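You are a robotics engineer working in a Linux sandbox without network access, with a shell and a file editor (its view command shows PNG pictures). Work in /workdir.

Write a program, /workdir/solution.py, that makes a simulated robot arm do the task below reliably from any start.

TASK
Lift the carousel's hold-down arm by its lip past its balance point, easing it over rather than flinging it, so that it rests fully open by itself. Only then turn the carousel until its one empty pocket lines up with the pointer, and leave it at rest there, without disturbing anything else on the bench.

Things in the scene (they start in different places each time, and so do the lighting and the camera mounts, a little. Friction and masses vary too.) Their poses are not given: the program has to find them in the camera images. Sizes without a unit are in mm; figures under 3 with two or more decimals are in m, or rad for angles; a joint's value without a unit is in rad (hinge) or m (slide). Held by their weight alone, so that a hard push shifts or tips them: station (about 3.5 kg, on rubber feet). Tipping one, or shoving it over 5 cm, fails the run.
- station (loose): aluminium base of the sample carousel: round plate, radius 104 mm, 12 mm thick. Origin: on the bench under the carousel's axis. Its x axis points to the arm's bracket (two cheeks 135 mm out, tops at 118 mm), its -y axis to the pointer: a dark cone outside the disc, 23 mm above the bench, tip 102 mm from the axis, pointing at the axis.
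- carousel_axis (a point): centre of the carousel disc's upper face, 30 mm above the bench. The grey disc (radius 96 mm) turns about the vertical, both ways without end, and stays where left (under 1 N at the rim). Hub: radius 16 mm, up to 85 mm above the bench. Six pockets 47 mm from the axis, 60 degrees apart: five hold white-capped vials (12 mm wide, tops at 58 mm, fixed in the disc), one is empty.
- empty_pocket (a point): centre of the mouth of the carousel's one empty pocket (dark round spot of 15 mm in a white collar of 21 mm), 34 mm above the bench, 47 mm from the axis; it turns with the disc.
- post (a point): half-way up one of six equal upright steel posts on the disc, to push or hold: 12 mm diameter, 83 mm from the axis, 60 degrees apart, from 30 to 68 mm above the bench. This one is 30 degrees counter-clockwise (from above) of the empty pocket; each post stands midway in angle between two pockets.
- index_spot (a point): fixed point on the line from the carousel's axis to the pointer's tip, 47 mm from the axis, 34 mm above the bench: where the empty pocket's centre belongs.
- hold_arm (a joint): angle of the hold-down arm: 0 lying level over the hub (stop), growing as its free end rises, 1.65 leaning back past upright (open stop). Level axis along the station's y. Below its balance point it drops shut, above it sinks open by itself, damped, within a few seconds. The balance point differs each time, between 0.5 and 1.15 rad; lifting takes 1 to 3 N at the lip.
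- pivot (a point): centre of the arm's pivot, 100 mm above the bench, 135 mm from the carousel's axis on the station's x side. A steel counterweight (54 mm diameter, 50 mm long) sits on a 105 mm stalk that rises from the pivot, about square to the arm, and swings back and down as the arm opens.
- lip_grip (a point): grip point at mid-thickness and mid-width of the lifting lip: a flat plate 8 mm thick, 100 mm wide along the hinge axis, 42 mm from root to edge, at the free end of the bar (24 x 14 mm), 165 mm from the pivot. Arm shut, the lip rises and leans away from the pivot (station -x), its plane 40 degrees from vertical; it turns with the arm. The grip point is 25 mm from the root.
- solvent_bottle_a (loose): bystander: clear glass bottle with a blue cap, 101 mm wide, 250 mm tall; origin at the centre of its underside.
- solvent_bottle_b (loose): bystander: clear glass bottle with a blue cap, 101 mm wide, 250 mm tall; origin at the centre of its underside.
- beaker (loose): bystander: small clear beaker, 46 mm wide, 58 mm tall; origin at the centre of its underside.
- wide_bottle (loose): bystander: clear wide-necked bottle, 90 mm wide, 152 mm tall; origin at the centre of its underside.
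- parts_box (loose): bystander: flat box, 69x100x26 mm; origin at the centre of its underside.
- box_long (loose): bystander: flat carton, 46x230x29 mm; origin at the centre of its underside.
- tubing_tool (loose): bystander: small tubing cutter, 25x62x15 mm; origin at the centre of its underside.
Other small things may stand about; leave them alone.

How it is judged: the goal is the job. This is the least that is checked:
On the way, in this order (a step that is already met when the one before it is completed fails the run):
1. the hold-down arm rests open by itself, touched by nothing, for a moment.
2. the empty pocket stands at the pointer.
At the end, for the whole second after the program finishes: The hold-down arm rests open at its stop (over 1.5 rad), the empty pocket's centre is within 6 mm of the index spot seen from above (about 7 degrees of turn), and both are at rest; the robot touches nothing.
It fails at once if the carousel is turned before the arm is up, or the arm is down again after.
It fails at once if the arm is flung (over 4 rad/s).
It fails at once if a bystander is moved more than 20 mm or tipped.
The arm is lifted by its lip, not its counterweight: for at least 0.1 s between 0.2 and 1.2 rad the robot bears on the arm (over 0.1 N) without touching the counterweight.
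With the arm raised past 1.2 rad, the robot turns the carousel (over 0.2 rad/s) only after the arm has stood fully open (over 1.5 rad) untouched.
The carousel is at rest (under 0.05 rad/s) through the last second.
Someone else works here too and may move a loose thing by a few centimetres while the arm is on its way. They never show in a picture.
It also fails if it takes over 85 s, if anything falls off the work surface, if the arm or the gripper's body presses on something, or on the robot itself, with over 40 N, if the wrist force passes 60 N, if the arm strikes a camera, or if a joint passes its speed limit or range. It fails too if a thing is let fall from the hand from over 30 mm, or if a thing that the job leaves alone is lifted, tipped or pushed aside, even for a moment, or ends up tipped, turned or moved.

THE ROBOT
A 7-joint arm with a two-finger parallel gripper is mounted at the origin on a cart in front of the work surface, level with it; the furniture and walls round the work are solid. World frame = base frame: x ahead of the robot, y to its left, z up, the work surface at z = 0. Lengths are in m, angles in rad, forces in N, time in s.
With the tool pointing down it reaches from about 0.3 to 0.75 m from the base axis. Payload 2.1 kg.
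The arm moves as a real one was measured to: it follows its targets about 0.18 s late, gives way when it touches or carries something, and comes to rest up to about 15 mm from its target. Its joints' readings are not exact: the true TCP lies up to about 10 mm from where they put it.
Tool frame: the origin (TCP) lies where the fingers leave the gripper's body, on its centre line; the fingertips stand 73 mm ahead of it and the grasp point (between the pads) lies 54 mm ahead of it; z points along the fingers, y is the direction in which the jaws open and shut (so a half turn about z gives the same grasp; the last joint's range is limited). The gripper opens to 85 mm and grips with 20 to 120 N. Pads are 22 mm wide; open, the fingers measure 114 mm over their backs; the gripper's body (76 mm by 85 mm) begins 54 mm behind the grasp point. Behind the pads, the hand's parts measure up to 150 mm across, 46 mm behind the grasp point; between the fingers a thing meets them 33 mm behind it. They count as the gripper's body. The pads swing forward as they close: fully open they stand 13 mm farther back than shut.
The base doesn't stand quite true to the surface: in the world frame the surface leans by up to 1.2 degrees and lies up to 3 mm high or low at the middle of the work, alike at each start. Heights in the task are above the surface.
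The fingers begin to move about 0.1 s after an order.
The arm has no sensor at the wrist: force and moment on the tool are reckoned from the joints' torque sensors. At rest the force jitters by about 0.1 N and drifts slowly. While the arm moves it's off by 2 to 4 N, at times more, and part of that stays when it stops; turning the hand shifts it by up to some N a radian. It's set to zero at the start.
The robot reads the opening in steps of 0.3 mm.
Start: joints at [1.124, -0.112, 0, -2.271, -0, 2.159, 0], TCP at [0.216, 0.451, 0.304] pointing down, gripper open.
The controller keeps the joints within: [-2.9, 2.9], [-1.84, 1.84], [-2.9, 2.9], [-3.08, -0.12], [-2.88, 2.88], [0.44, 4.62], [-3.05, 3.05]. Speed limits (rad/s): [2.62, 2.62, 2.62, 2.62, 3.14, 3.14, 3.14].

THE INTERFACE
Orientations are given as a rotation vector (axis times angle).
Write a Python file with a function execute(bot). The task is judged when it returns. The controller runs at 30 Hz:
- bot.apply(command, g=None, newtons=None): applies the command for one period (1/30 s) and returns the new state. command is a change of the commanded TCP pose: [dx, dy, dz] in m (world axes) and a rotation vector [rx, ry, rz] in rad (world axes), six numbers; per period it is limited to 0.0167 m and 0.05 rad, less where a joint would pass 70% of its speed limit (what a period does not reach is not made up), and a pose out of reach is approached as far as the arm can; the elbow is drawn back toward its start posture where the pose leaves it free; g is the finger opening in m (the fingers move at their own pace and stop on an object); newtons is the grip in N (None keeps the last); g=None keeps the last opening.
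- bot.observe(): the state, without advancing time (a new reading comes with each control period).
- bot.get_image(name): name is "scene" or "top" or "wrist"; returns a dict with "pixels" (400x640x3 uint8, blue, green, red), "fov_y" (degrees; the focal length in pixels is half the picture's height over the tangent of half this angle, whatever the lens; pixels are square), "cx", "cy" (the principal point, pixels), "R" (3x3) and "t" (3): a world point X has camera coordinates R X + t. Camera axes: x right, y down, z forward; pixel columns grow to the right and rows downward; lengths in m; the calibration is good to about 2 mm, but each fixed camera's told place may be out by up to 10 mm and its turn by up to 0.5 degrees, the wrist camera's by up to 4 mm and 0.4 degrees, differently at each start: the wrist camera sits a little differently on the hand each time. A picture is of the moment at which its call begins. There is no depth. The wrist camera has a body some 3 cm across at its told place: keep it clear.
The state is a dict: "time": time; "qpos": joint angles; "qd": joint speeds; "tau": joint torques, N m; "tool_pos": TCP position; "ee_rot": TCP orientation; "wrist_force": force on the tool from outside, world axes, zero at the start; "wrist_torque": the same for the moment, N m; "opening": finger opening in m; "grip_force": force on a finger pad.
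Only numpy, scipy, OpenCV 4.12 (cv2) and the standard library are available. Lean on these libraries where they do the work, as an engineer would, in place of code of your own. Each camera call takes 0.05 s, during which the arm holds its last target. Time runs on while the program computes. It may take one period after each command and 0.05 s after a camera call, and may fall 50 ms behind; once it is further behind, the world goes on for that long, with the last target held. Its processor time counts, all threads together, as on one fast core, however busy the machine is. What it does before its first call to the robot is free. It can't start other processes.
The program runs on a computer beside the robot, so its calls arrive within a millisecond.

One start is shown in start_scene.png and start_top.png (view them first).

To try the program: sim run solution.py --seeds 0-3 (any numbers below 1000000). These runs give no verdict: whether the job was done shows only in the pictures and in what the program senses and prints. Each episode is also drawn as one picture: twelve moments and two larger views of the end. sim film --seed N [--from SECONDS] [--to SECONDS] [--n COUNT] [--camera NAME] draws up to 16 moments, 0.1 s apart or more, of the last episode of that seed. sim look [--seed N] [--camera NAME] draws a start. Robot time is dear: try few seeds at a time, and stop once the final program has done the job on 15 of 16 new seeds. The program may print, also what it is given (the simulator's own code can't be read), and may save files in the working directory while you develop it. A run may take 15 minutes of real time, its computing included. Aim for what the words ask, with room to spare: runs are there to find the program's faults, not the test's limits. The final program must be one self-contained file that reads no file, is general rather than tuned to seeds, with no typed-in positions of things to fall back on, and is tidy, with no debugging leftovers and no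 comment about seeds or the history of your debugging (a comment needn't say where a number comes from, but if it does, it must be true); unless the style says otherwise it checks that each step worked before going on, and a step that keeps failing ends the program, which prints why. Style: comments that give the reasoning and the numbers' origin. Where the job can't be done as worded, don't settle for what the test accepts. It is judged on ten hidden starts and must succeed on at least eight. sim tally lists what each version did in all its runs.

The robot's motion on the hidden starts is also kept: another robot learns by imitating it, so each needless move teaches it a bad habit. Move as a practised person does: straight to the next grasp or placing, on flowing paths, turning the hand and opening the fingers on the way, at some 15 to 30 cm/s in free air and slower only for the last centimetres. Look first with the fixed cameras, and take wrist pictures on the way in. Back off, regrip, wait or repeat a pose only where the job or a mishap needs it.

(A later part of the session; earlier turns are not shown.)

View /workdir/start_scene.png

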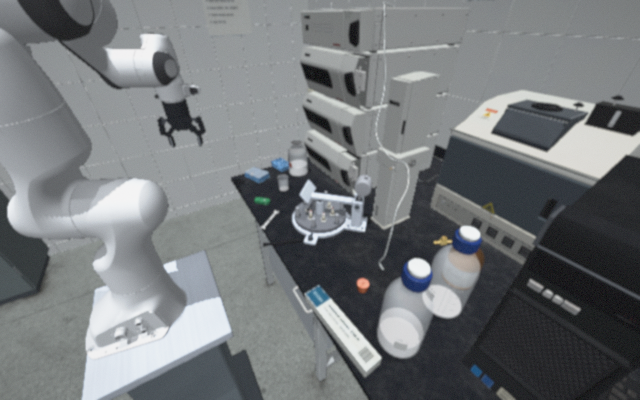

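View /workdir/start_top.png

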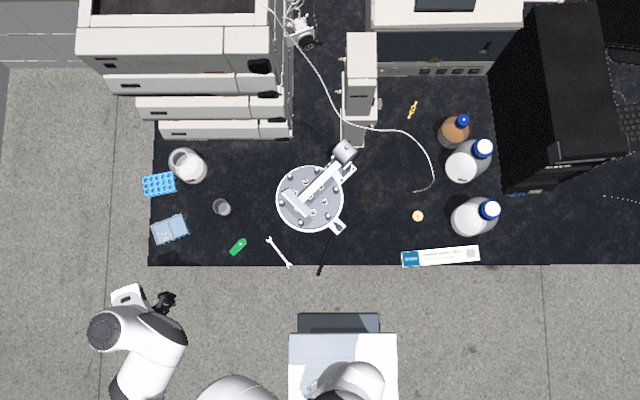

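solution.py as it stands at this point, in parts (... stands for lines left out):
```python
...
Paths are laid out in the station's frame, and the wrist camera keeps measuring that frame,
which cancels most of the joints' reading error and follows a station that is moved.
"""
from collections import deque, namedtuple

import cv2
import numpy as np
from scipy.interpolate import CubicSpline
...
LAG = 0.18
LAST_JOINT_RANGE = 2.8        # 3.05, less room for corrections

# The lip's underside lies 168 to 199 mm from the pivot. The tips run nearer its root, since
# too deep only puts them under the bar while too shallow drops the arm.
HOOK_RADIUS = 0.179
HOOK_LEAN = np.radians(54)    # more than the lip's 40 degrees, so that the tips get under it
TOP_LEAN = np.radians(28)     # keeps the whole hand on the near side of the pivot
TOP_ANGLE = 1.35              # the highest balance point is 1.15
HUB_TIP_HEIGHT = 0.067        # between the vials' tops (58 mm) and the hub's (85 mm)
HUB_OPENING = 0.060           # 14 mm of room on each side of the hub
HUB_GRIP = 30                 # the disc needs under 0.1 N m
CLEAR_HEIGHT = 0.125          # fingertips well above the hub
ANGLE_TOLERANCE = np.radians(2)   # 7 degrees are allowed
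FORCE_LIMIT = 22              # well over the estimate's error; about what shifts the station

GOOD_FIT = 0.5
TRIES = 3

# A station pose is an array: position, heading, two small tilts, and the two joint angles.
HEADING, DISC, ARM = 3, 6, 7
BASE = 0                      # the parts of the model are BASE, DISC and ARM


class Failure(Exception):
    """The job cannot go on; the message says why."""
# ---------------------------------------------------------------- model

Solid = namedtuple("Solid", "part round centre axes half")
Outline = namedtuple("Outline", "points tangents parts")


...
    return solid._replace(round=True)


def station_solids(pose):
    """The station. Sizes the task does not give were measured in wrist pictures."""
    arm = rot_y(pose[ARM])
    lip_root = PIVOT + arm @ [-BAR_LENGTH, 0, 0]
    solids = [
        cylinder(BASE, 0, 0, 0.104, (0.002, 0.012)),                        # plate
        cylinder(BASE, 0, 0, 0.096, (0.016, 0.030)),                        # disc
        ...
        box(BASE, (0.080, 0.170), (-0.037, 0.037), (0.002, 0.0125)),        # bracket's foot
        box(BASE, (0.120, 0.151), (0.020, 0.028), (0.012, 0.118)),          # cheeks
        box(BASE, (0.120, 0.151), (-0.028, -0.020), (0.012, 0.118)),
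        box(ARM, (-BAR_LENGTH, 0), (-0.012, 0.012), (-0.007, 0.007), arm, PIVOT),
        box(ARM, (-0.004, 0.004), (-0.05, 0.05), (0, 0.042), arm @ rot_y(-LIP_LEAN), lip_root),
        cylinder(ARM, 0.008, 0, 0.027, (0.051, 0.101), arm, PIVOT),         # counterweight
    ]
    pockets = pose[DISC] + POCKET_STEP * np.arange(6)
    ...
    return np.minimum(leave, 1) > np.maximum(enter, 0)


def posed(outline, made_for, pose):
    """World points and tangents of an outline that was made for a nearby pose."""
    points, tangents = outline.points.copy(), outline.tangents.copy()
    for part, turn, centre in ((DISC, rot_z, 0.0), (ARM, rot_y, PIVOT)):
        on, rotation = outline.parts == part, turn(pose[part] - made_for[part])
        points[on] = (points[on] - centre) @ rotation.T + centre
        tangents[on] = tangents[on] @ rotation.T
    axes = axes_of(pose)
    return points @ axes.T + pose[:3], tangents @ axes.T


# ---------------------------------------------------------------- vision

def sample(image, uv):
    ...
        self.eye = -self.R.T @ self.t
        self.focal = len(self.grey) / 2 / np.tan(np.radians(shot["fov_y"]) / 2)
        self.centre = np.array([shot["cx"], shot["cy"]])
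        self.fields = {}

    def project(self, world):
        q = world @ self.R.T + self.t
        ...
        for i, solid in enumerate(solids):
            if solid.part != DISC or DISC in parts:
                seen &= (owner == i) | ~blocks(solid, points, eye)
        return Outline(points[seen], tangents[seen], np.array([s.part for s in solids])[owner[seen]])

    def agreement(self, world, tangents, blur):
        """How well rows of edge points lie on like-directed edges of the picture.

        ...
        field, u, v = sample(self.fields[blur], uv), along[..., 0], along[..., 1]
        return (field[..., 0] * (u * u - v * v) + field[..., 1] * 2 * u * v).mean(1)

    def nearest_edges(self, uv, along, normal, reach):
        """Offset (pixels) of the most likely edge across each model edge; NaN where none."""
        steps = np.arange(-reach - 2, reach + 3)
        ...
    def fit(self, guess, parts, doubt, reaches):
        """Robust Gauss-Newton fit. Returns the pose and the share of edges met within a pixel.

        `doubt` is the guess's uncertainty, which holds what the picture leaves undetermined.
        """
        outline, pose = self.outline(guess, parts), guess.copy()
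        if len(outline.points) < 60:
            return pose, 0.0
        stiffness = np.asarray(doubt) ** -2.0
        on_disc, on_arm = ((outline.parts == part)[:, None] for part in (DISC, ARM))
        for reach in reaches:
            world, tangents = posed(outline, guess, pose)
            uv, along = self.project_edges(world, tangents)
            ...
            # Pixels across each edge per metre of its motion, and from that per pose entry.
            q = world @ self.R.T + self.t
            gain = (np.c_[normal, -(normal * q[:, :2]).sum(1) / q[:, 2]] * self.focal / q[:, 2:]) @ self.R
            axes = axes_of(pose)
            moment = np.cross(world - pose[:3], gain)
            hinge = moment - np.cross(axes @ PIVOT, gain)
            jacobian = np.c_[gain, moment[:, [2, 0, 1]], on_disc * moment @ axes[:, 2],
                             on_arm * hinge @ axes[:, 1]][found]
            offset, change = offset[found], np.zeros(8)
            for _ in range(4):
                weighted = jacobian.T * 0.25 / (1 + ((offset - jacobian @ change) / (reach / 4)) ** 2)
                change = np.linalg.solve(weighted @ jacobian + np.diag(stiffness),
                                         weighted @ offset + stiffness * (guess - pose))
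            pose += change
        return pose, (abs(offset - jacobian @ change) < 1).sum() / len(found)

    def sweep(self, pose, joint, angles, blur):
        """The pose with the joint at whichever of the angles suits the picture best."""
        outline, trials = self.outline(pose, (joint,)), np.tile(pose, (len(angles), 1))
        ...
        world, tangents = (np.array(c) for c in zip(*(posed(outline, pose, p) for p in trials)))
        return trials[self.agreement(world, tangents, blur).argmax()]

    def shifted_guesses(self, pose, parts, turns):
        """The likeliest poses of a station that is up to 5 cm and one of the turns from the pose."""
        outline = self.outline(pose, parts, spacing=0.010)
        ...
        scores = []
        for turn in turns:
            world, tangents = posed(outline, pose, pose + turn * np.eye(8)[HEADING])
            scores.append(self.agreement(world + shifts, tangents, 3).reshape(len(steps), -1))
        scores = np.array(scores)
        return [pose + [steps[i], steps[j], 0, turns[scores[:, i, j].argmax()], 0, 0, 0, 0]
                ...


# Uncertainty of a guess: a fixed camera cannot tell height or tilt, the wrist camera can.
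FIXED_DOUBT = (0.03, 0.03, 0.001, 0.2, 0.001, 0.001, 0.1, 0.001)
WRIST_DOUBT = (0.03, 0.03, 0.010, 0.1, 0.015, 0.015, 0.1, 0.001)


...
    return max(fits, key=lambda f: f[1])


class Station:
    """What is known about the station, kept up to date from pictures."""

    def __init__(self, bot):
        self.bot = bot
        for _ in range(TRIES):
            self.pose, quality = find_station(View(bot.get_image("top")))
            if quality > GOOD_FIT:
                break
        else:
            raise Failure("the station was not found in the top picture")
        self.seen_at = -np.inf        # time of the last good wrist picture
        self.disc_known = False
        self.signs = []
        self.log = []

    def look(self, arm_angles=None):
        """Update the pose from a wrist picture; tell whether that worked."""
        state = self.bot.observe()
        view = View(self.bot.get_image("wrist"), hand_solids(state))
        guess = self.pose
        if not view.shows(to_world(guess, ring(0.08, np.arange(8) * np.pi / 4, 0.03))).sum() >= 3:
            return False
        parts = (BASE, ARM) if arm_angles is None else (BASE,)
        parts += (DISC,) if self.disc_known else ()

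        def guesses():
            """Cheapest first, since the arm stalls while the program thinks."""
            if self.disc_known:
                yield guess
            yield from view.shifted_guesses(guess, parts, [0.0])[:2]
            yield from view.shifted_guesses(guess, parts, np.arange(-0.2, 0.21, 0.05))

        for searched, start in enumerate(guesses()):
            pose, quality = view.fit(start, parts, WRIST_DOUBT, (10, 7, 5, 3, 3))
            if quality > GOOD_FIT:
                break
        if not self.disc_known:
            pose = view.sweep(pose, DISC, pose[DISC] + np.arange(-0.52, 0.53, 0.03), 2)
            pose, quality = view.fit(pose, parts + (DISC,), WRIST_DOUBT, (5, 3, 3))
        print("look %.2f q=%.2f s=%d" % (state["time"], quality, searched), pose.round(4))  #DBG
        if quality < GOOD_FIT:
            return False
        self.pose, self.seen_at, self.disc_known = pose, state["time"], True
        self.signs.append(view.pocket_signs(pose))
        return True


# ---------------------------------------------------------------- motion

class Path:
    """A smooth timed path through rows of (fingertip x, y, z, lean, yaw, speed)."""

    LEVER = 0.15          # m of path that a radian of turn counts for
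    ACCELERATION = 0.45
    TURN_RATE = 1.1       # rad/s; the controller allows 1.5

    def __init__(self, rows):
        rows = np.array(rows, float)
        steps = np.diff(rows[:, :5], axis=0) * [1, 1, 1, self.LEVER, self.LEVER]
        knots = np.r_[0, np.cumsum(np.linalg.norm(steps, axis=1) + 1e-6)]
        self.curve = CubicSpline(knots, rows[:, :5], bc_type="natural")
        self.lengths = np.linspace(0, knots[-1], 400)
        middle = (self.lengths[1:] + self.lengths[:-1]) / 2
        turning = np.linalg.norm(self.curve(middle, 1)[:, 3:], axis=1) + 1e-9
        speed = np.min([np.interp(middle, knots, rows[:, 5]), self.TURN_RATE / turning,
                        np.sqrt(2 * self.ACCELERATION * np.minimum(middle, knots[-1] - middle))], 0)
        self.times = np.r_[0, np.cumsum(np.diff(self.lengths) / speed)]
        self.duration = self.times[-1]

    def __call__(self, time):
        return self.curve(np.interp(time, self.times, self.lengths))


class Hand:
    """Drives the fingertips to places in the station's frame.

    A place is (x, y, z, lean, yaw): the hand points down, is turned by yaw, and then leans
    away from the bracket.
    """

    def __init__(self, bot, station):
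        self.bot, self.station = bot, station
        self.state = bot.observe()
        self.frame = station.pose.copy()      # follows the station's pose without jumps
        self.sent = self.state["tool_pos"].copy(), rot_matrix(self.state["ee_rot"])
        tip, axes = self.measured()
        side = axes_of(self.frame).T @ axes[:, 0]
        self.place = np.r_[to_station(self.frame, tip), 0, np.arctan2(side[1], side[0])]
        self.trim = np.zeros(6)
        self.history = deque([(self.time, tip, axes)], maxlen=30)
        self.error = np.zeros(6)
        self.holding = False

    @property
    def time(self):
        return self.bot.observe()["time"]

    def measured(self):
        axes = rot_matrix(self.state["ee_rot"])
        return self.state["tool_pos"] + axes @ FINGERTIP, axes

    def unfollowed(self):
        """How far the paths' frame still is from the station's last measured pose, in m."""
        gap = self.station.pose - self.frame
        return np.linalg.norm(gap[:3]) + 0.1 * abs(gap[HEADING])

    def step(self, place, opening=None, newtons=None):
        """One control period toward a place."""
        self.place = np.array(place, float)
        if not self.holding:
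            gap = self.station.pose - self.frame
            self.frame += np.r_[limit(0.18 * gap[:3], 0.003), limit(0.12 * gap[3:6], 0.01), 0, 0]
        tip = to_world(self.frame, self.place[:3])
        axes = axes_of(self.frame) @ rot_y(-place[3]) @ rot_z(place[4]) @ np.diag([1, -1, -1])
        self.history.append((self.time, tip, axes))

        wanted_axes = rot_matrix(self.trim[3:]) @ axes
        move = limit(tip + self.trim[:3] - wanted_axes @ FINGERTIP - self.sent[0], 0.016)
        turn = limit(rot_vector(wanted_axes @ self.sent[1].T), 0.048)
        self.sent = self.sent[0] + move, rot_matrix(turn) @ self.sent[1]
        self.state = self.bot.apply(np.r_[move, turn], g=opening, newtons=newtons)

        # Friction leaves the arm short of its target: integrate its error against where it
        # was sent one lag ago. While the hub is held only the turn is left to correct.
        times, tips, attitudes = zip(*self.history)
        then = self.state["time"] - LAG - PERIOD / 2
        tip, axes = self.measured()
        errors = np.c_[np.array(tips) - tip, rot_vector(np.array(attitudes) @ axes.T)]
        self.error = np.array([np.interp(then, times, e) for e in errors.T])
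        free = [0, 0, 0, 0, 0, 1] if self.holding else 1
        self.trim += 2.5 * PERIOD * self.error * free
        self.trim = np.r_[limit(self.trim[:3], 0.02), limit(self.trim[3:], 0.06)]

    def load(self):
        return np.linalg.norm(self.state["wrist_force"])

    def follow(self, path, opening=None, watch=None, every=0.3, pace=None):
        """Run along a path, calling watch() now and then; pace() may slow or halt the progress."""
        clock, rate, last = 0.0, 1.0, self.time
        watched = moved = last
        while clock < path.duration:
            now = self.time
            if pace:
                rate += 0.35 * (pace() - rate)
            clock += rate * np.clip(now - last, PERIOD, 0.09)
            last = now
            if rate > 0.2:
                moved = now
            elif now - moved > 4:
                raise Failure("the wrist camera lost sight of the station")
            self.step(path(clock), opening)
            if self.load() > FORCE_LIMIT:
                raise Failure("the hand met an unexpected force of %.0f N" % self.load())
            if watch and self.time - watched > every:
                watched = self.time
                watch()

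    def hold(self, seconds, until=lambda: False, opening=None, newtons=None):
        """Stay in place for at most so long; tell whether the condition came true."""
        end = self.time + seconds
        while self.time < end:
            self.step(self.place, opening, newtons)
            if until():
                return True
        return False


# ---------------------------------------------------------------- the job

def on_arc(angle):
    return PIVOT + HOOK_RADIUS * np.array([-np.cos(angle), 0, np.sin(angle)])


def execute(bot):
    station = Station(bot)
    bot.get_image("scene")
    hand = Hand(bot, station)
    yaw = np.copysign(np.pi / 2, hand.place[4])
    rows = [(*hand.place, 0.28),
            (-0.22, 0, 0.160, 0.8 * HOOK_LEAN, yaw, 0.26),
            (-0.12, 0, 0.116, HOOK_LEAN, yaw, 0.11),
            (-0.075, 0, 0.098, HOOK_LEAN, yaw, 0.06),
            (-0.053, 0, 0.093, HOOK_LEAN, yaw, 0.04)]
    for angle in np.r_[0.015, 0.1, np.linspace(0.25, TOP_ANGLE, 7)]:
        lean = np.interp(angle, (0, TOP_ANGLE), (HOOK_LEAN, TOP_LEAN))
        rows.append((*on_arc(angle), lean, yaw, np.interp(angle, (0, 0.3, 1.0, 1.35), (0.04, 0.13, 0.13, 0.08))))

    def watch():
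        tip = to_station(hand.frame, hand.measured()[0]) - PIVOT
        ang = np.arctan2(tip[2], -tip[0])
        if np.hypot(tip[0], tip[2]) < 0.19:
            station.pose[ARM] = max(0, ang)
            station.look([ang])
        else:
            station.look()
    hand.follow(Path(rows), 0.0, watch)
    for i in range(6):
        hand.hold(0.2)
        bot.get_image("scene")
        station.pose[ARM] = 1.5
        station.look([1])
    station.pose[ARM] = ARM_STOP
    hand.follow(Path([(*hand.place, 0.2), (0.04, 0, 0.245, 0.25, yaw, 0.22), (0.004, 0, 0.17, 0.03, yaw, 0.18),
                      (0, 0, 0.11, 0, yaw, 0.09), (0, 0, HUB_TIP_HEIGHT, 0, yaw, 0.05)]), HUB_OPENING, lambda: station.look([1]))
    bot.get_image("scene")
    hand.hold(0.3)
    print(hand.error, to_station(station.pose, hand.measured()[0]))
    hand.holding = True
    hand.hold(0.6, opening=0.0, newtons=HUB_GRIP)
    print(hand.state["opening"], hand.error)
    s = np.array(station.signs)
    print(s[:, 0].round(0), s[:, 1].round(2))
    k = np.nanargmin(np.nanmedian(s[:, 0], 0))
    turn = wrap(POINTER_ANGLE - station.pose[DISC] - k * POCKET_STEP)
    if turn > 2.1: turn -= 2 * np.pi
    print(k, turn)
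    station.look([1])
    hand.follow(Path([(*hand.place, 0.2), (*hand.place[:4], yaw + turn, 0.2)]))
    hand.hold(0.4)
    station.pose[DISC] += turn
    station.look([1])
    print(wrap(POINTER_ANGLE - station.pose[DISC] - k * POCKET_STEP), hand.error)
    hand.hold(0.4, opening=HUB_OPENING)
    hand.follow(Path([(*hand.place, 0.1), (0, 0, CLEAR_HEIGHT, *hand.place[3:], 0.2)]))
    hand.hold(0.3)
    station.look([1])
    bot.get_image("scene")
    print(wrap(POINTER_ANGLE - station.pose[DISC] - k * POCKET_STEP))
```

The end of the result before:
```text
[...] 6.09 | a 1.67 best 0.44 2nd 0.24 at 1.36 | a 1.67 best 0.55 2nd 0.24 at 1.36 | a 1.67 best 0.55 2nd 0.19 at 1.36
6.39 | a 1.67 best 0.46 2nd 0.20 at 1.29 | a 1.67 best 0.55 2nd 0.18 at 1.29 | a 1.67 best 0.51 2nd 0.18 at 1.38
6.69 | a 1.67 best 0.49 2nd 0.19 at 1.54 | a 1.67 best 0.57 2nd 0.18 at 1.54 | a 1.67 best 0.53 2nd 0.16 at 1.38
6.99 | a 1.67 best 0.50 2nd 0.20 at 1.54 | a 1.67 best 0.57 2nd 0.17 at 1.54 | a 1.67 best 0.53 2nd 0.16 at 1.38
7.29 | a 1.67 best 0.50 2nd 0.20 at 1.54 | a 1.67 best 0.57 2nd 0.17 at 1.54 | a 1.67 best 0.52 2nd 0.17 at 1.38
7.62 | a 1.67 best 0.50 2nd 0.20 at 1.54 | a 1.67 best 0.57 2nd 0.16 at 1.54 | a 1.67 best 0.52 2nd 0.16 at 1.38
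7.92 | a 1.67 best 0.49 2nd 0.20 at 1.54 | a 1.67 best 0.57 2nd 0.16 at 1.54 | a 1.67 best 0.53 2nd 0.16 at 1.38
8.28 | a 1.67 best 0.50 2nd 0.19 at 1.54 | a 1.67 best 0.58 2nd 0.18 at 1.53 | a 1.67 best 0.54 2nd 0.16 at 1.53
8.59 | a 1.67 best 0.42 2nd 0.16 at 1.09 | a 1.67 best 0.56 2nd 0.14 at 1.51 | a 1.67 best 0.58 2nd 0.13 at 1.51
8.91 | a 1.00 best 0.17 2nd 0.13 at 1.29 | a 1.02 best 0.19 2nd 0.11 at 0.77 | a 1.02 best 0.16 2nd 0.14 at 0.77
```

```bash
cd /workdir; python3 - <<'E'
s=open('solution.py').read()

# ---- constants
a=s.index("# The lip's underside lies");b=s.index("# A station pose is an array")
s=s[:a]+'''# The lip's underside lies 168 to 199 mm from the pivot. The tips run nearer its root, since
# too deep only puts them under the bar while too shallow drops the arm.
HOOK_RADIUS = 0.175
HOOK_LEAN = np.radians(54)    # more than the lip's 40 degrees, so that the tips get under it
TOP_LEAN = np.radians(28)     # keeps the hand out of the space behind the pivot
PAST_BALANCE = 1.2            # the highest balance point is 1.15
TOP_ANGLE = 1.35              # that, with 30 mm to spare at the lip
FULLY_OPEN = 1.58             # between the required 1.5 and the stop
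HUB_TIP_HEIGHT = 0.068        # between the vials' tops (58 mm) and the hub's (85 mm)
HUB_OPENING = 0.060           # 14 mm of room on each side of the hub
HUB_GRIP = 30                 # the disc needs under 0.1 N m
CLEAR_HEIGHT = 0.125          # fingertips well above the hub
AIM_TOLERANCE = np.radians(2)         # while the hub is held and a touch-up costs little
FINAL_TOLERANCE = np.radians(3.5)     # half of what the task allows
FORCE_LIMIT = 25              # far over the job's forces, and under the station's 34 N weight

GOOD_FIT = 0.5                # right fits meet 0.55 to 0.9 of the edges, wrong ones mostly under 0.45
LIP_SEEN = 0.36               # a free lip scores about 0.5, the background about 0.2
TRIES = 3

'''+s[b:]

# ---- lip solid
s=s.replace('''def station_solids(pose):
    """The station. Sizes the task does not give were measured in wrist pictures."""
    arm = rot_y(pose[ARM])
    lip_root = PIVOT + arm @ [-BAR_LENGTH, 0, 0]
''','''def lip_solid(angle):
    """The lip, shrunk by 0.8 mm all round because its edges are rounded."""
    return box(ARM, (-0.0032, 0.0032), (-0.0492, 0.0492), (0.0008, 0.0412),
               rot_y(angle - LIP_LEAN), PIVOT + rot_y(angle) @ [-BAR_LENGTH, 0, 0])


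def station_solids(pose):
    """The station. Sizes the task does not give were measured in wrist pictures."""
    arm = rot_y(pose[ARM])
''')
s=s.replace('''        box(ARM, (-0.004, 0.004), (-0.05, 0.05), (0, 0.042), arm @ rot_y(-LIP_LEAN), lip_root),
''','''        lip_solid(pose[ARM]),
''')
s=s.replace('''        box(ARM, (-BAR_LENGTH, 0), (-0.012, 0.012), (-0.007, 0.007), arm, PIVOT),
''','''        box(ARM, (-BAR_LENGTH, 0), (-0.012, 0.012), (-0.007, 0.007), arm, PIVOT),   # bar
''')

# ---- posed: only the disc is turned
a=s.index("def posed(");b=s.index("# ---------------------------------------------------------------- vision")
s=s[:a]+'''def posed(outline, made_for, pose):
    """World points and tangents of an outline that was made for a nearby pose."""
    turn, axes = rot_z(pose[DISC] - made_for[DISC]), axes_of(pose)
    points, tangents = (np.where(outline.on_disc[:, None], v @ turn.T, v) @ axes.T
                        for v in (outline.points, outline.tangents))
    return points + pose[:3], tangents


'''+s[b:]
s=s.replace('"points tangents parts"','"points tangents on_disc"')
s=s.replace('''        return Outline(points[seen], tangents[seen], np.array([s.part for s in solids])[owner[seen]])''',
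'''        on_disc = np.array([s.part == DISC for s in solids])[owner]
        return Outline(points[seen], tangents[seen], on_disc[seen])''')
s=s.replace('''        on_disc, on_arm = ((outline.parts == part)[:, None] for part in (DISC, ARM))
''','')
a=s.index("            axes = axes_of(pose)\n            moment");b=s.index("        return pose, (abs(offset")
s=s[:a]+'''            moment = np.cross(world - pose[:3], gain)
            spin = outline.on_disc * (moment @ axes_of(pose)[:, 2])
            jacobian = np.c_[gain, moment[:, [2, 0, 1]], spin][found]
            offset, change = offset[found], np.zeros(7)
            for _ in range(4):
                weighted = jacobian.T / (4 + (8 * (offset - jacobian @ change) / reach) ** 2)
                change = np.linalg.solve(weighted @ jacobian + np.diag(stiffness),
                                         weighted @ offset + stiffness * (guess - pose)[:7])
            pose[:7] += change
'''+s[b:]
s=s.replace('''        `doubt` is the guess's uncertainty, which holds what the picture leaves undetermined.
''','''        `doubt` is the guess's uncertainty, which holds what the picture leaves undetermined.
        `reaches` are the search ranges (pixels) of the successive rounds. The arm's angle is kept.
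''')
a=s.index("    def sweep(");b=s.index("    def shifted_guesses")
s=s[:a]+'''    def find_disc(self, pose):
        """The pose with the disc turned, by up to half a pocket, to where the picture has it."""
        outline = self.outline(pose, (DISC,))
        if not len(outline.points):
            return pose
        trials = pose + np.outer(np.linspace(-0.5, 0.5, 37) * POCKET_STEP, np.eye(8)[DISC])
        world, tangents = (np.array(c) for c in zip(*(posed(outline, pose, p) for p in trials)))
        return trials[self.agreement(world, tangents).argmax()]

    def find_lip(self, pose, lowest):
        """The arm's angle, if its lip shows clearly above the lowest angle; else None."""
        eye, axes = to_station(pose, self.eye), axes_of(pose)
        angles, scores = np.arange(lowest, ARM_STOP + 0.06, 0.015), []
        for angle in angles:
            points, tangents = solid_edges(lip_solid(angle), eye, 0.004)
            world = points @ axes.T + pose[:3]
            seen = self.shows(world)
            scores.append(self.agreement(world[None, seen], tangents[seen] @ axes.T)[0]
                          if seen.sum() > 20 else 0.0)
        print("   lip %.2f %.2f" % (angles[np.argmax(scores)], max(scores)))  #DBG
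        return angles[np.argmax(scores)] if max(scores) > LIP_SEEN else None

    def likeliest_arm(self, pose, angles):
        """The one of a few angles at which the whole arm suits the picture best."""
        def score(angle):
            trial = np.r_[pose[:ARM], angle]
            world, tangents = posed(self.outline(trial, (ARM,)), trial, trial)
            return self.agreement(world[None], tangents)[0] if len(world) else 0.0
        return max(angles, key=score)

'''+s[b:]
a=s.index("    def agreement(");b=s.index("    def nearest_edges")
s=s[:a]+'''    @cached_property
    def edge_field(self):
        """Blurred edge directions.

        Gradients are saturated so that shade matters little, and their angles doubled so that
        their sign does not matter and clutter averages to zero.
        """
        gx, gy = (cv2.Sobel(self.grey, cv2.CV_32F, *d, scale=1 / 8) for d in ((1, 0), (0, 1)))
        weight = 1 / (gx * gx + gy * gy + 36)
        field = cv2.merge([(gy * gy - gx * gx) * weight, -2 * gx * gy * weight])
        return cv2.GaussianBlur(field, (0, 0), 2.5)

    def agreement(self, world, tangents):
        """How well each row of edge points lies on like-directed edges of the picture.

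        Rows that are mere shifts of each other may share one row of tangents.
        """
        _, along = self.project_edges(world if tangents.ndim == 3 else world[len(world) // 2], tangents)
        field, u, v = sample(self.edge_field, self.project(world)), along[..., 0], along[..., 1]
        return (field[..., 0] * (u * u - v * v) + field[..., 1] * 2 * u * v).mean(1)

'''+s[b:]
s=s.replace("        self.fields = {}\n","").replace("world + shifts, tangents, 3)","world + shifts, tangents)")
s=s.replace("from collections import deque, namedtuple\n","from collections import deque, namedtuple\nfrom functools import cached_property\n")
s=s.replace("0.001, 0.001, 0.1, 0.001)","0.001, 0.001, 0.1)").replace("0.015, 0.015, 0.1, 0.001)","0.015, 0.015, 0.1)")

a=s.index("class Station:");b=s.index("# ---------------------------------------------------------------- motion")
s=s[:a]+'''class Station:
    """What is known about the station, kept up to date from pictures."""

    def __init__(self, bot):
        self.bot = bot
        for _ in range(TRIES):
            self.pose, quality = find_station(View(bot.get_image("top")))
            if quality > GOOD_FIT:
                break
        else:
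            raise Failure("the station was not found in the top picture")
        self.view = None              # the last wrist picture
        self.seen_at = -np.inf        # time of the last one that fitted
        self.tracking = False         # whether the last one did
        self.signs = []               # pocket signs since the disc last moved
        self.empty = None             # number of the empty pocket

    def look(self):
        """Update the pose from a wrist picture; tell whether that worked."""
        state = self.bot.observe()
        view = self.view = View(self.bot.get_image("wrist"), hand_solids(state))
        if view.shows(to_world(self.pose, ring(0.08, np.arange(8) * np.pi / 4, 0.03))).sum() < 3:
            return False
        if self.tracking:
            parts = (BASE, DISC)
        else:                         # the disc's angle is in doubt; a shut arm helps instead
            parts = (BASE, ARM) if self.pose[ARM] == 0 else (BASE,)

        def guesses():
            """Cheapest first, since the robot stalls while the program thinks."""
            if self.tracking:
                yield self.pose
            yield from view.shifted_guesses(self.pose, parts, [0.0])[:2]
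            yield from view.shifted_guesses(self.pose, parts, np.arange(-0.2, 0.21, 0.05))

        pose, quality, n = self.pose, 0.0, 0
        for guess in guesses():
            n += 1  #DBG
            pose, quality = view.fit(guess, parts, WRIST_DOUBT, (10, 7, 5, 3, 3))
            if quality > GOOD_FIT:
                break
        if not self.tracking:
            pose, quality = view.fit(view.find_disc(pose), (BASE, DISC), WRIST_DOUBT, (5, 3, 3))
        print("look %.2f q=%.2f n=%d" % (state["time"], quality, n), pose.round(4))  #DBG
        self.tracking = quality > GOOD_FIT
        if self.tracking:
            self.pose, self.seen_at = pose, state["time"]
            self.read_pockets(view)
        return self.tracking

    def read_pockets(self, view):
        """Tell the empty pocket from all the views so far that were steep enough to show the dots."""
        eye = to_station(self.pose, view.eye)
        if eye[2] < 1.2 * np.hypot(eye[0], eye[1]):
            return
        self.signs.append(view.pocket_signs(self.pose))
        redness, mouth = np.ma.median(np.ma.masked_invalid(self.signs), 0).filled(np.nan)
        # Dots measure 40 to 130 and bare disc about 0; an empty mouth is under 0.4 of its collar.
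        seen_empty, maybe_empty = (redness < 12) & (mouth < 0.5), ~(redness > 22)
        for candidates in (seen_empty, maybe_empty):
            if candidates.sum() == 1:
                self.empty = candidates.argmax()
                return

    def turn_needed(self):
        """The shorter turn that brings the empty pocket to the pointer."""
        return wrap(POINTER_ANGLE - self.pose[DISC] - self.empty * POCKET_STEP)

    def was_turned(self, angle):
        self.pose[DISC] += angle
        self.signs = []


'''+s[b:]

a=s.index("class Hand:")
s=s[:a]+'''class Hand:
    """Drives the fingertips to places in the station's frame.

    A place is (x, y, z, lean, yaw): the hand points down, is turned by yaw, and then leans
    away from the bracket.
    """

    def __init__(self, bot, station):
        self.bot, self.station = bot, station
        self.state = bot.observe()
        self.frame = station.pose.copy()      # follows the station's pose without jumps
        self.sent = self.state["tool_pos"].copy(), rot_matrix(self.state["ee_rot"])
        tip, axes = self.measured()
        self.place = np.r_[to_station(self.frame, tip), 0, self.measured_yaw()]
        self.history = deque([(self.time, tip, axes)], maxlen=30)
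        self.error = np.zeros(6)              # position and attitude, against one lag ago
        self.push = np.zeros(6)               # proportional and ...
        self.trim = np.zeros(6)               # ... integral corrections of that error
        self.holding = False                  # whether the hub is in the grip

    @property
    def time(self):
        return self.bot.observe()["time"]

    def measured(self):
        axes = rot_matrix(self.state["ee_rot"])
        return self.state["tool_pos"] + axes @ FINGERTIP, axes

    def measured_yaw(self):
        side = axes_of(self.frame).T @ self.measured()[1][:, 0]
        return np.arctan2(side[1], side[0])

    def off_course(self):
        """How far the paths' frame is from the station's pose; infinite if that is out of date."""
        if self.time - self.station.seen_at > 0.7:
            return np.inf
        gap = self.station.pose - self.frame
        return np.linalg.norm(gap[:3]) + 0.1 * abs(gap[HEADING])

    def step(self, place, opening=None, newtons=None):
        """One control period toward a place."""
        self.place = np.array(place, float)
        if not self.holding:
            gap = self.station.pose - self.frame
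            self.frame += np.r_[limit(0.18 * gap[:3], 0.003), limit(0.12 * gap[3:6], 0.01), 0, 0]
        tip = to_world(self.frame, self.place[:3])
        axes = axes_of(self.frame) @ rot_y(-place[3]) @ rot_z(place[4]) @ np.diag([1, -1, -1])
        self.history.append((self.time, tip, axes))

        # Steps stay within the controller's limits, so that self.sent is its true target.
        correction = self.push + self.trim
        axes = rot_matrix(correction[3:]) @ axes
        move = limit(tip + correction[:3] - axes @ FINGERTIP - self.sent[0], 0.016)
        turn = limit(rot_vector(axes @ self.sent[1].T), 0.048)
        self.sent = self.sent[0] + move, rot_matrix(turn) @ self.sent[1]
        self.state = self.bot.apply(np.r_[move, turn], g=opening, newtons=newtons)
        self.correct()
        force = np.linalg.norm(self.state["wrist_force"])
        if force > FORCE_LIMIT:
            raise Failure(f"the hand met an unexpected force of {force:.0f} N")

    def correct(self):
        """Work against the joints' friction, which leaves the arm up to 15 mm off its target."""
        times, tips, attitudes = zip(*self.history)
        tip, axes = self.measured()
        errors = np.c_[np.array(tips) - tip, rot_vector(np.array(attitudes) @ axes.T)]
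        self.error = np.array([np.interp(self.state["time"] - LAG - PERIOD, times, e) for e in errors.T])
        if self.holding:
            # The hub fixes where the hand is: give way to it rather than shove the station.
            # The yaw is integrated only at rest, or it would wind up and overshoot.
            at_rest = abs(errors[-1, 5] - self.error[5]) < 0.005
            proportional, integral = [-0.7, -0.7, 0, 0, 0, 0.5], [0, 0, 0, 0, 0, 3.0 * at_rest]
        else:
            proportional, integral = [0.5, 0.5, 0.5, 0, 0, 0], 2.5
        self.push += 0.3 * (self.error * proportional - self.push)
        self.trim += PERIOD * self.error * integral
        self.trim = np.r_[limit(self.trim[:3], 0.02), limit(self.trim[3:], 0.06)]

    def follow(self, rows, opening=None, watch=None, may_go=lambda: True, done=lambda: False):
        """Run from here through the rows of a Path, calling watch() a few times a second.

        The hand eases to a halt while may_go() is false, and for good once done() is true.
        """
        path = Path([(*self.place, rows[0][5]), *rows])
        clock, rate = 0.0, 1.0
        last = watched = moving = self.time
        while clock < path.duration and not (done() and rate < 0.2):
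            now = self.time
            rate += 0.35 * ((may_go() and not done()) - rate)
            clock += rate * np.clip(now - last, PERIOD, 0.09)     # makes up for a picture's time
            last = now
            if rate > 0.2:
                moving = now
            elif now - moving > 5:
                raise Failure("the hand could not be lined up with the station in the wrist pictures")
            self.step(path(clock), opening)
            if watch and self.time - watched > 0.27:
                watched = self.time
                watch()

    def hold(self, seconds, until=lambda: False, opening=None, newtons=None):
        """Stay in place until the condition is met, for at most so long."""
        end = self.time + seconds
        while self.time < end and not until():
            self.step(self.place, opening, newtons)


# ---------------------------------------------------------------- the job

def about_pivot(point):
    """Radius and arm angle of a point in the station's frame."""
    x, _, z = point - PIVOT
    return np.hypot(x, z), np.arctan2(z, -x)


def arc_rows(angles, yaw):
    """Rows along the lip's arc: slow where the tips meet the lip, at most 0.75 rad/s after."""
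    return [(*(PIVOT + rot_y(angle) @ [-HOOK_RADIUS, 0, 0]),
             np.interp(angle, (0, TOP_ANGLE), (HOOK_LEAN, TOP_LEAN)), yaw,
             np.interp(angle, (0, 0.3, 1.0, TOP_ANGLE), (0.045, 0.13, 0.13, 0.08))) for angle in angles]


def open_arm(hand, station):
    """Hook the lip, ease it past its balance point, and see the arm come to its stop."""
    # With the camera to one side of the lip, the disc stays in view throughout.
    yaw = np.copysign(np.pi / 2, hand.place[4])
    # A flat way in, over the posts' tops (68 mm) and under the lip's edge (130 mm).
    way_in = [(-0.220, 0, 0.160, 0.8 * HOOK_LEAN, yaw, 0.28),
              (-0.120, 0, 0.116, HOOK_LEAN, yaw, 0.12),
              (-0.075, 0, 0.098, HOOK_LEAN, yaw, 0.065),
              (-0.051, 0, 0.093, HOOK_LEAN, yaw, 0.045)]
    lift = arc_rows([0.015, 0.1, *np.linspace(0.25, TOP_ANGLE, 7)], yaw)
    free_angle = 0.0      # the arm's angle once it has been seen to run ahead of the fingers

    def watch():
        nonlocal free_angle
        radius, angle = about_pivot(to_station(station.pose, hand.measured()[0]))
        hooked = radius < HOOK_RADIUS + 0.02 and hand.place[0] > way_in[-1][0]
        if hooked:
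            station.pose[ARM] = max(station.pose[ARM], angle)
        print("   tip r=%.4f a=%.3f" % (radius, angle), hand.error[:3], hand.state["wrist_force"].round(1))  #DBG
        station.look()
        if hooked and angle > 0.5:
            seen = station.view.find_lip(station.pose, min(max(PAST_BALANCE, angle + 0.3), FULLY_OPEN))
            if seen is not None:
                station.pose[ARM] = free_angle = seen

    def may_go():
        """The nearer the lip, the surer the station's place must be: someone may have moved it."""
        gap = about_pivot(hand.place[:3])[0] - HOOK_RADIUS
        return not 0.003 < gap < 0.1 or hand.off_course() < 0.005 + 0.2 * gap

    rows = way_in + lift
    for _ in range(TRIES):
        hand.follow(rows, 0.0, watch, may_go, done=lambda: free_angle > 0)
        deadline = hand.time + 5      # it sinks open "within a few seconds"
        while free_angle < FULLY_OPEN and hand.time < deadline:
            hand.hold(0.1)
            watch()
        finger_angle = about_pivot(hand.place[:3])[1]
        if free_angle < FULLY_OPEN:
            station.pose[ARM] = station.view.likeliest_arm(station.pose, (0, finger_angle, ARM_STOP))
        if station.pose[ARM] >= FULLY_OPEN:
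            station.pose[ARM] = ARM_STOP
            return
        free_angle = 0.0
        if station.pose[ARM] == 0:
            print("The arm is still shut; hooking the lip again.")
            rows = way_in + lift
        else:
            print("The arm has not sunk open; easing it further.")
            rows = arc_rows(np.linspace(finger_angle, max(TOP_ANGLE, finger_angle + 0.08), 5)[1:], yaw)
    raise Failure("the hold-down arm would not rest open")


def yaw_range(station):
    """The yaws over the hub that the last joint allows.

    With the hand pointing down, that joint's angle is the hand's bearing from the robot's base
    less its yaw in the world.
    """
    middle = wrap(np.arctan2(station.pose[1], station.pose[0]) - station.pose[HEADING])
    return middle - LAST_JOINT_RANGE, middle + LAST_JOINT_RANGE


def grasp_hub(hand, station):
    """Come down on the hub and close on it; tell whether it is in the grip."""
    x, _, z, lean, yaw = start = hand.place
    if station.empty is not None:     # wind the wrist up on the way, if the turn needs the room
        turn, (low, high) = station.turn_needed(), yaw_range(station)
        yaw = np.clip(yaw, low - min(turn, 0), high - max(turn, 0))
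    rows = [(0, 0, HUB_TIP_HEIGHT, 0, yaw, 0.055)]
    if z > 0.18:                      # from the lip: back away from the upright bar, then down
        rows = [(0.42 * x, 0, 0.17 + 0.7 * (z - 0.17), 0.5 * lean, 0.7 * start[4] + 0.3 * yaw, 0.25),
                (0.04 * x, 0, 0.165, 0.07 * lean, 0.1 * start[4] + 0.9 * yaw, 0.20),
                (0, 0, 0.110, 0, yaw, 0.10), *rows]

    def may_go():
        return not 0.09 < hand.place[2] < 0.12 or hand.off_course() + np.hypot(*hand.error[:2]) < 0.010

    hand.follow(rows, HUB_OPENING, station.look, may_go)
    hand.hold(1.0, lambda: hand.state["opening"] < 2 * HUB_RADIUS + 0.006, 0.0, HUB_GRIP)
    print("   pregrip", hand.error, to_station(station.pose, hand.measured()[0]))  #DBG
    hand.holding = True
    hand.hold(0.6, lambda: hand.state["grip_force"] > 0.7 * HUB_GRIP)
    return abs(hand.state["opening"] - 2 * HUB_RADIUS) < 0.005


def turn_hub(hand, station):
    """Turn the held hub until the pictures put the empty pocket at the pointer."""
    for _ in range(TRIES + 1):
        station.look()
        if station.empty is None:
            return
        print("   turn needed %.3f" % station.turn_needed(), station.empty, hand.error, hand.state["wrist_force"].round(1), hand.state["qpos"][6])  #DBG
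        before = hand.place[4] - hand.error[5]
        low, high = yaw_range(station)
        goal = np.clip(before + station.turn_needed(), low - 0.05, high + 0.05)
        if abs(goal - before) < AIM_TOLERANCE:
            return
        hand.follow([(*hand.place[:4], goal, 0.25)])
        hand.hold(LAG + 0.1)
        hand.hold(0.4, lambda: abs(hand.error[5]) < 0.012)
        station.was_turned(goal - hand.error[5] - before)


def release_hub(hand):
    """Open the fingers and rise clear, straight up from where the hub has put the hand."""
    hand.hold(1.0, lambda: hand.state["opening"] > 2 * HUB_RADIUS + 0.008, HUB_OPENING)
    hand.follow([(0, 0, CLEAR_HEIGHT, *hand.place[3:], 0.2)])
    hand.holding = False
    hand.hold(LAG)


def index_carousel(hand, station):
    """Turn the empty pocket to the pointer, let go, and check that it stands there."""
    for _ in range(TRIES):
        if grasp_hub(hand, station):
            turn_hub(hand, station)
        else:
            print("The fingers missed the hub.")
        release_hub(hand)
        if any(station.look() for _ in range(TRIES)) and station.empty is not None:
            if abs(station.turn_needed()) < FINAL_TOLERANCE:
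                return
    raise Failure("the empty pocket could not be seen to stand at the pointer")


def execute(bot):
    try:
        station = Station(bot)
        hand = Hand(bot, station)
        open_arm(hand, station)
        index_carousel(hand, station)
        print(f"Done: the arm is open and the empty pocket is "
              f"{np.degrees(abs(station.turn_needed())):.1f} degrees from the pointer.")
    except Failure as reason:
        print(f"Stopped: {reason}.")
'''
s=s.replace("TURN_RATE = 1.1 ","TURN_RATE = 1.2 ")
open('work.py','w').write(s)
r=open('rec.txt').read()
r=r.replace("    c=r.ims[0][1]; fn","    r.get_image('top'); r.get_image('scene')\n    c=r.ims[0][1]; fn").replace("    try: _execute(r)","    try: _execute(r)")
open('rec.txt','w').write(r)
E
cat > mk.sh <<'E'
cat work.py rec.txt > dev.py
grep -v '#DBG' work.py | sed 's/pose, quality, n = self.pose, 0.0, 0/pose, quality = self.pose, 0.0/' > solution.py
E
sh mk.sh; sim run dev.py --seeds 3-4
```

```text
seed 3: ran (13.37 s)
  peaks (forces smoothed over 0.04 s; joint_speed as a share of its limit): {'wrist_N': 6.95, 'joint_speed': 0.37}; upsets: ['station was moved 25 mm at 1.7 s']
  printed:
       tip r=0.6910 a=0.192 [ 0.0007 -0.003  -0.0005] [0.  0.1 0.1]
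       tip r=0.6566 a=0.190 [-0.0031 -0.007   0.0027] [-0.7 -0.8 -1.4]
       tip r=0.5884 a=0.197 [-0.0038 -0.0037  0.0024] [-0.3 -0.5 -3.1]
    look 0.92 q=0.90 n=1 [ 0.5533  0.0205  0.0114 -0.828   0.0116 -0.0378 -0.4006  0.    ]
       tip r=0.5102 a=0.202 [-0.0021  0.0012 -0.0013] [-1.7 -1.7 -2.2]
    look 1.20 q=0.83 n=1 [ 0.5556  0.0224  0.0108 -0.8447  0.0113 -0.0467 -0.3764  0.    ]
       tip r=0.4377 a=0.213 [ 0.0011  0.0057 -0.0038] [ 0.1 -1.5 -2.3]
    look 1.48 q=0.78 n=1 [ 0.5566  0.0247  0.0098 -0.8423  0.0119 -0.0467 -0.3739  0.    ]
       tip r=0.3662 a=0.200 [ 0.0027  0.005  -0.0083] [ 0.1 -1.8  0.5]
    look 1.77 q=0.79 n=2 [ 0.5505  0.0025  0.0075 -0.8359  0.0143 -0.0475 -0.3753  0.    ]
       tip r=0.3159 a=0.115 [0.0058 0.0027 0.0022] [-0.2 -1.3 -3.4]
    look 2.05 q=0.81 n=1 [ 0.5502  0.0034  0.006  -0.8317  0.0156 -0.0488 -0.3755  0.    ]
       tip r=0.2644 a=0.063 [0.0034 0.0029 0.0038] [-1.4 -0.8 -1.7]
    look 2.33 q=0.81 n=1 [ 0.5496  0.0032  0.0051 -0.8314  0.0156 -0.0475 -0.3728  0.    ]
       tip r=0.2358 a=0.050 [ 0.0033  0.0007 -0.003 ] [-1.  -0.4 -1.3]
    look 2.62 q=0.81 n=1 [ 0.5492  0.0028  0.0045 -0.8314  0.0161 -0.0462 -0.3744  0.    ]
       tip r=0.2143 a=0.004 [ 0.0025 -0.0003 -0.0012] [ 0.2 -2.2 -0.6]
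    look 2.90 q=0.80 n=1 [ 0.5487  0.0025  0.0042 -0.831   0.0164 -0.0453 -0.3755  0.    ]
       tip r=0.1966 a=-0.042 [0.0013 0.0002 0.0013] [ 0.6 -1.6 -1.6]
    look 3.18 q=0.78 n=1 [ 0.5484  0.0022  0.0042 -0.8305  0.0174 -0.0475 -0.3752  0.    ]
       tip r=0.1834 a=-0.038 [-0.0001 -0.0012  0.0017] [-0.6 -1.8 -1.9]
    look 3.47 q=0.76 n=1 [ 0.5481  0.0021  0.0041 -0.8305  0.0199 -0.0446 -0.3754  0.    ]
       tip r=0.1769 a=-0.031 [-0.0006 -0.0035  0.0105] [-6.3 -0.4 -3.7]
    look 3.75 q=0.77 n=1 [ 0.5482  0.0019  0.0043 -0.831   0.0192 -0.0441 -0.3757  0.    ]
       tip r=0.1750 a=0.067 [-0.0043 -0.0042  0.0116] [-6.9  0.9 -3.8]
    look 4.03 q=0.74 n=1 [ 0.5484  0.0015  0.0041 -0.8324  0.0171 -0.0446 -0.3744  0.0669]
       tip r=0.1722 a=0.319 [-0.0068 -0.0011 -0.003 ] [-1.6  0.  -3. ]
    look 4.32 q=0.72 n=1 [ 0.5491  0.0008  0.0038 -0.8359  0.0122 -0.0445 -0.3718  0.3185]
       tip r=0.1742 a=0.515 [-0.0027  0.0011 -0.0028] [-0.4 -0.7 -0.9]
    look 4.60 q=0.75 n=1 [ 0.5494  0.0001  0.004  -0.8376  0.0077 -0.0497 -0.3715  0.5154]
       lip 1.20 0.15
       tip r=0.1756 a=0.679 [ 0.0043 -0.0002  0.002 ] [-1.8  0.7 -2. ]
    look 4.88 q=0.78 n=1 [ 0.5497 -0.0009  0.0042 -0.8393  0.004  -0.0464 -0.3699  0.6792]
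       lip 1.50 0.15
       tip r=0.1764 a=0.906 [ 0.0014  0.0016 -0.0021] [ 0.3 -0.1 -3.5]
    look 5.17 q=0.80 n=1 [ 0.55   -0.0023  0.0033 -0.8398  0.003  -0.0449 -0.3684  0.9062]
       lip 1.28 0.13
       tip r=0.1825 a=1.096 [ 0.0044  0.0006 -0.0059] [ 0.9 -1.4 -1.2]
    look 5.45 q=0.75 n=1 [ 0.5503 -0.0033  0.0035 -0.8436 -0.0015 -0.0418 -0.3718  1.0956]
       lip 1.70 0.08
       tip r=0.1794 a=1.242 [ 0.0049 -0.0003 -0.0036] [ 1.2 -1.2 -0.3]
    look 5.73 q=0.81 n=1 [ 0.5501 -0.0043  0.0034 -0.8447  0.     -0.0412 -0.3698  1.2423]
       lip 1.69 0.02
       tip r=0.1757 a=1.325 [ 0.0007 -0.0006 -0.0001] [ 0.2 -1.3 -2.7]
    look 5.92 q=0.83 n=1 [ 0.5499 -0.0046  0.0025 -0.8443 -0.0002 -0.0395 -0.3737  1.325 ]
       lip 1.58 0.02
       tip r=0.1744 a=1.362 [-0.0033  0.0012  0.0011] [ 0.5 -0.3 -1.7]
    look 6.07 q=0.82 n=1 [ 0.5499 -0.0048  0.0024 -0.8454 -0.0014 -0.0406 -0.3746  1.3617]
       lip 1.65 0.60
    look 6.42 q=0.83 n=1 [ 0.5498 -0.005   0.0026 -0.8454 -0.0018 -0.0407 -0.3746  1.65  ]
    look 6.70 q=0.83 n=1 [ 0.5496 -0.0062  0.0034 -0.8483 -0.0025 -0.0394 -0.3696  1.65  ]
    look 6.98 q=0.84 n=1 [ 0.5482 -0.008   0.0041 -0.8507 -0.0051 -0.0357 -0.3691  1.65  ]
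    look 7.27 q=0.81 n=1 [ 0.5469 -0.0081  0.0041 -0.8499 -0.0086 -0.0341 -0.3687  1.65  ]
    look 7.55 q=0.77 n=1 [ 0.5463 -0.0067  0.0042 -0.8473 -0.0044 -0.0341 -0.3708  1.65  ]
    look 7.83 q=0.78 n=1 [ 0.546  -0.0061  0.004  -0.8466 -0.0042 -0.0339 -0.3701  1.65  ]
       pregrip [ 0.0006  0.0004  0.0033 -0.0015 -0.0013 -0.0019] [-0.     -0.0008  0.0647]
    look 8.42 q=0.77 n=1 [ 0.5458 -0.0051  0.0042 -0.8431 -0.0004 -0.0361 -0.3743  1.65  ]
       turn needed 1.945 3 [ 0.0005  0.0004  0.0034 -0.0021 -0.0008 -0.0016] [-1.6 -1.8 -2.6] -0.7764432307946086
    look 10.77 q=0.75 n=1 [ 0.5443 -0.0064  0.0037 -0.8437 -0.0013 -0.0295  1.5652  1.65  ]
       turn needed 0.006 3 [-0.0005  0.0001  0.0035 -0.0168  0.0026  0.0058] [ 0.2 -1.3 -5.2] -2.654061841287841
    look 11.92 q=0.80 n=1 [ 0.5447 -0.0075  0.0037 -0.8421 -0.005  -0.0338  1.5675  1.65  ]
    Done: the arm is open and the empty pocket is 0.2 degrees from the pointer.
    /workdir/data/r_15901.pkl
seed 4: ran (13.8 s, 0.05 s of it while the program computed)
  peaks (forces smoothed over 0.04 s; joint_speed as a share of its limit): {'wrist_N': 8.02, 'joint_speed': 0.36}
  printed:
       tip r=0.6544 a=0.203 [ 0.0016 -0.001  -0.0004] [-0.4  0.4 -0.2]
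       tip r=0.6235 a=0.205 [0.0033 0.0036 0.0006] [0.5 2.4 0.1]
       tip r=0.5681 a=0.211 [ 0.0026  0.0035 -0.0005] [ 2.6  3.  -0.7]
    look 0.90 q=0.86 n=1 [ 0.5752  0.0462  0.0077 -1.1116  0.0095 -0.0422 -0.0474  0.    ]
       tip r=0.5151 a=0.201 [0.0004 0.0001 0.0008] [1.6 3.4 1.2]
    look 1.18 q=0.78 n=1 [ 0.5764  0.0474  0.0084 -1.1121  0.0088 -0.0457 -0.0465  0.    ]
       tip r=0.4392 a=0.197 [0.0001 0.0008 0.0013] [-0.6  4.3 -0.2]
    look 1.47 q=0.76 n=1 [ 0.5782  0.0479  0.0075 -1.108   0.0077 -0.048  -0.0472  0.    ]
       tip r=0.3700 a=0.179 [ 0.0003 -0.0009 -0.0015] [ 1.1  3.  -1.5]
    look 1.75 q=0.80 n=1 [ 0.5794  0.0483  0.0065 -1.1043  0.0071 -0.0495 -0.0462  0.    ]
       tip r=0.3069 a=0.129 [-0.0025 -0.0026 -0.0016] [ 1.3  4.5 -2.4]
    look 2.03 q=0.82 n=1 [ 0.5797  0.0488  0.0059 -1.1006  0.0068 -0.0512 -0.0432  0.    ]
       tip r=0.2629 a=0.073 [-0.0035 -0.0021  0.0005] [-1.9  5.8 -2.2]
    look 2.32 q=0.84 n=1 [ 0.5791  0.0489  0.0052 -1.0985  0.0079 -0.0509 -0.0435  0.    ]
       tip r=0.2338 a=0.041 [-0.0024 -0.0014 -0.0012] [-0.3  5.7 -2. ]
    look 2.60 q=0.84 n=1 [ 0.5784  0.0488  0.0046 -1.0987  0.0091 -0.0492 -0.0428  0.    ]
       tip r=0.2125 a=0.006 [-0.0007 -0.0007 -0.0018] [ 0.2  5.4 -1.7]
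    look 2.88 q=0.84 n=1 [ 0.5778  0.0486  0.0041 -1.0991  0.0095 -0.0482 -0.0422  0.    ]
       tip r=0.1964 a=-0.027 [ 0.0003 -0.0006 -0.0016] [-0.6  4.5 -2. ]
    look 3.17 q=0.84 n=1 [ 0.5773  0.0486  0.0039 -1.0989  0.0109 -0.0493 -0.0434  0.    ]
       tip r=0.1829 a=-0.035 [-0.0007 -0.0006  0.0011] [ 2.4  3.9 -1.6]
    look 3.45 q=0.84 n=1 [ 0.5771  0.0486  0.0039 -1.0987  0.0128 -0.0484 -0.0442  0.    ]
       tip r=0.1782 a=-0.022 [-0.0002 -0.0043  0.0089] [-0.8  6.1 -3.9]
    look 3.73 q=0.82 n=1 [ 0.5772  0.0484  0.0041 -1.0987  0.0134 -0.0492 -0.0443  0.    ]
       tip r=0.1766 a=0.107 [-0.0019 -0.0025  0.0044] [-4.1  7.1 -4.7]
    look 4.02 q=0.80 n=1 [ 0.5777  0.0481  0.0039 -1.1014  0.0107 -0.0495 -0.0415  0.1072]
       tip r=0.1746 a=0.316 [-0.0032 -0.     -0.0034] [-2.1  4.5 -3.6]
    look 4.30 q=0.76 n=1 [ 0.5781  0.0475  0.0034 -1.1029  0.0086 -0.0475 -0.0421  0.316 ]
       tip r=0.1736 a=0.509 [-0.0036  0.0017 -0.0019] [ 0.7  7.1 -2.9]
    look 4.58 q=0.71 n=1 [ 0.5782  0.0466  0.0027 -1.1041  0.007  -0.0427 -0.0442  0.5094]
       lip 1.21 0.10
       tip r=0.1739 a=0.694 [0.0015 0.0026 0.0014] [ 1.3  5.8 -1.9]
    look 4.87 q=0.77 n=1 [ 0.5782  0.0459  0.0024 -1.1073  0.001  -0.0408 -0.0426  0.6943]
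       lip 1.59 0.04
       tip r=0.1745 a=0.900 [0.0053 0.0033 0.0005] [-0.5  6.2 -3.3]
    look 5.15 q=0.77 n=1 [ 0.5783  0.0448  0.002  -1.1086 -0.0011 -0.0414 -0.0417  0.9   ]
       lip 1.20 0.02
       tip r=0.1760 a=1.094 [ 0.0029  0.0012 -0.0006] [ 0.2  6.  -1.1]
    look 5.43 q=0.76 n=1 [ 0.5782  0.0438  0.0019 -1.1106  0.0004 -0.0416 -0.0422  1.0937]
       lip 1.39 0.12
       tip r=0.1777 a=1.247 [ 0.0045  0.0004 -0.002 ] [ 0.5  5.1 -1.5]
    look 5.72 q=0.76 n=1 [ 0.5779  0.0431  0.001  -1.1121  0.0001 -0.0413 -0.0431  1.2472]
       lip 1.55 0.02
       tip r=0.1794 a=1.331 [ 0.0052  0.0011 -0.0032] [ 0.   4.1 -0.8]
    look 5.90 q=0.77 n=1 [ 0.5776  0.0429  0.0007 -1.1127  0.0012 -0.0389 -0.0452  1.3305]
       lip 1.67 0.59
    look 6.25 q=0.74 n=1 [ 0.5773  0.0429  0.0005 -1.1134  0.0002 -0.0385 -0.0433  1.65  ]
    look 6.53 q=0.75 n=1 [ 0.5766  0.0425  0.0002 -1.1162 -0.0032 -0.0402 -0.0407  1.65  ]
    look 6.82 q=0.72 n=1 [ 0.5749  0.0421  0.0005 -1.1184 -0.0066 -0.0393 -0.0407  1.65  ]
    look 7.10 q=0.69 n=1 [ 0.5731  0.0431  0.0004 -1.1162 -0.0038 -0.0334 -0.0372  1.65  ]
    look 7.38 q=0.70 n=1 [ 0.5724  0.0445  0.0003 -1.114  -0.0039 -0.0347 -0.0421  1.65  ]
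    look 7.67 q=0.70 n=1 [ 0.5721  0.0452  0.0003 -1.1129 -0.0027 -0.0339 -0.0435  1.65  ]
       pregrip [ 0.0002  0.0002  0.0031 -0.0029 -0.001   0.0017] [ 0.0002 -0.0003  0.0649]
    look 8.25 q=0.70 n=1 [ 0.572   0.0463  0.0006 -1.1112 -0.0009 -0.0357 -0.0414  1.65  ]
       turn needed 2.659 2 [ 0.0003 -0.0009  0.003  -0.0049 -0.0011  0.0018] [ 2.   5.6 -0.3] -0.18321623040784243
    look 11.20 q=0.74 n=1 [ 0.5713  0.0454 -0.0001 -1.1086 -0.0066 -0.0261  2.6099  1.65  ]
       turn needed 0.008 2 [-0.0003 -0.0009  0.0032 -0.0142  0.001   0.0023] [ 9.3  1.2 -2.2] -2.71148767307309
    look 12.35 q=0.67 n=1 [ 0.5718  0.0441  0.0002 -1.1122 -0.0073 -0.0261  2.6168  1.65  ]
    Done: the arm is open and the empty pocket is 0.1 degrees from the pointer.
    /workdir/data/r_25635.pkl
seed 3 drawn, picture: /workdir/pics/film_14_3.png
seed 4 drawn, picture: /workdir/pics/film_14_4.png
2 run
```

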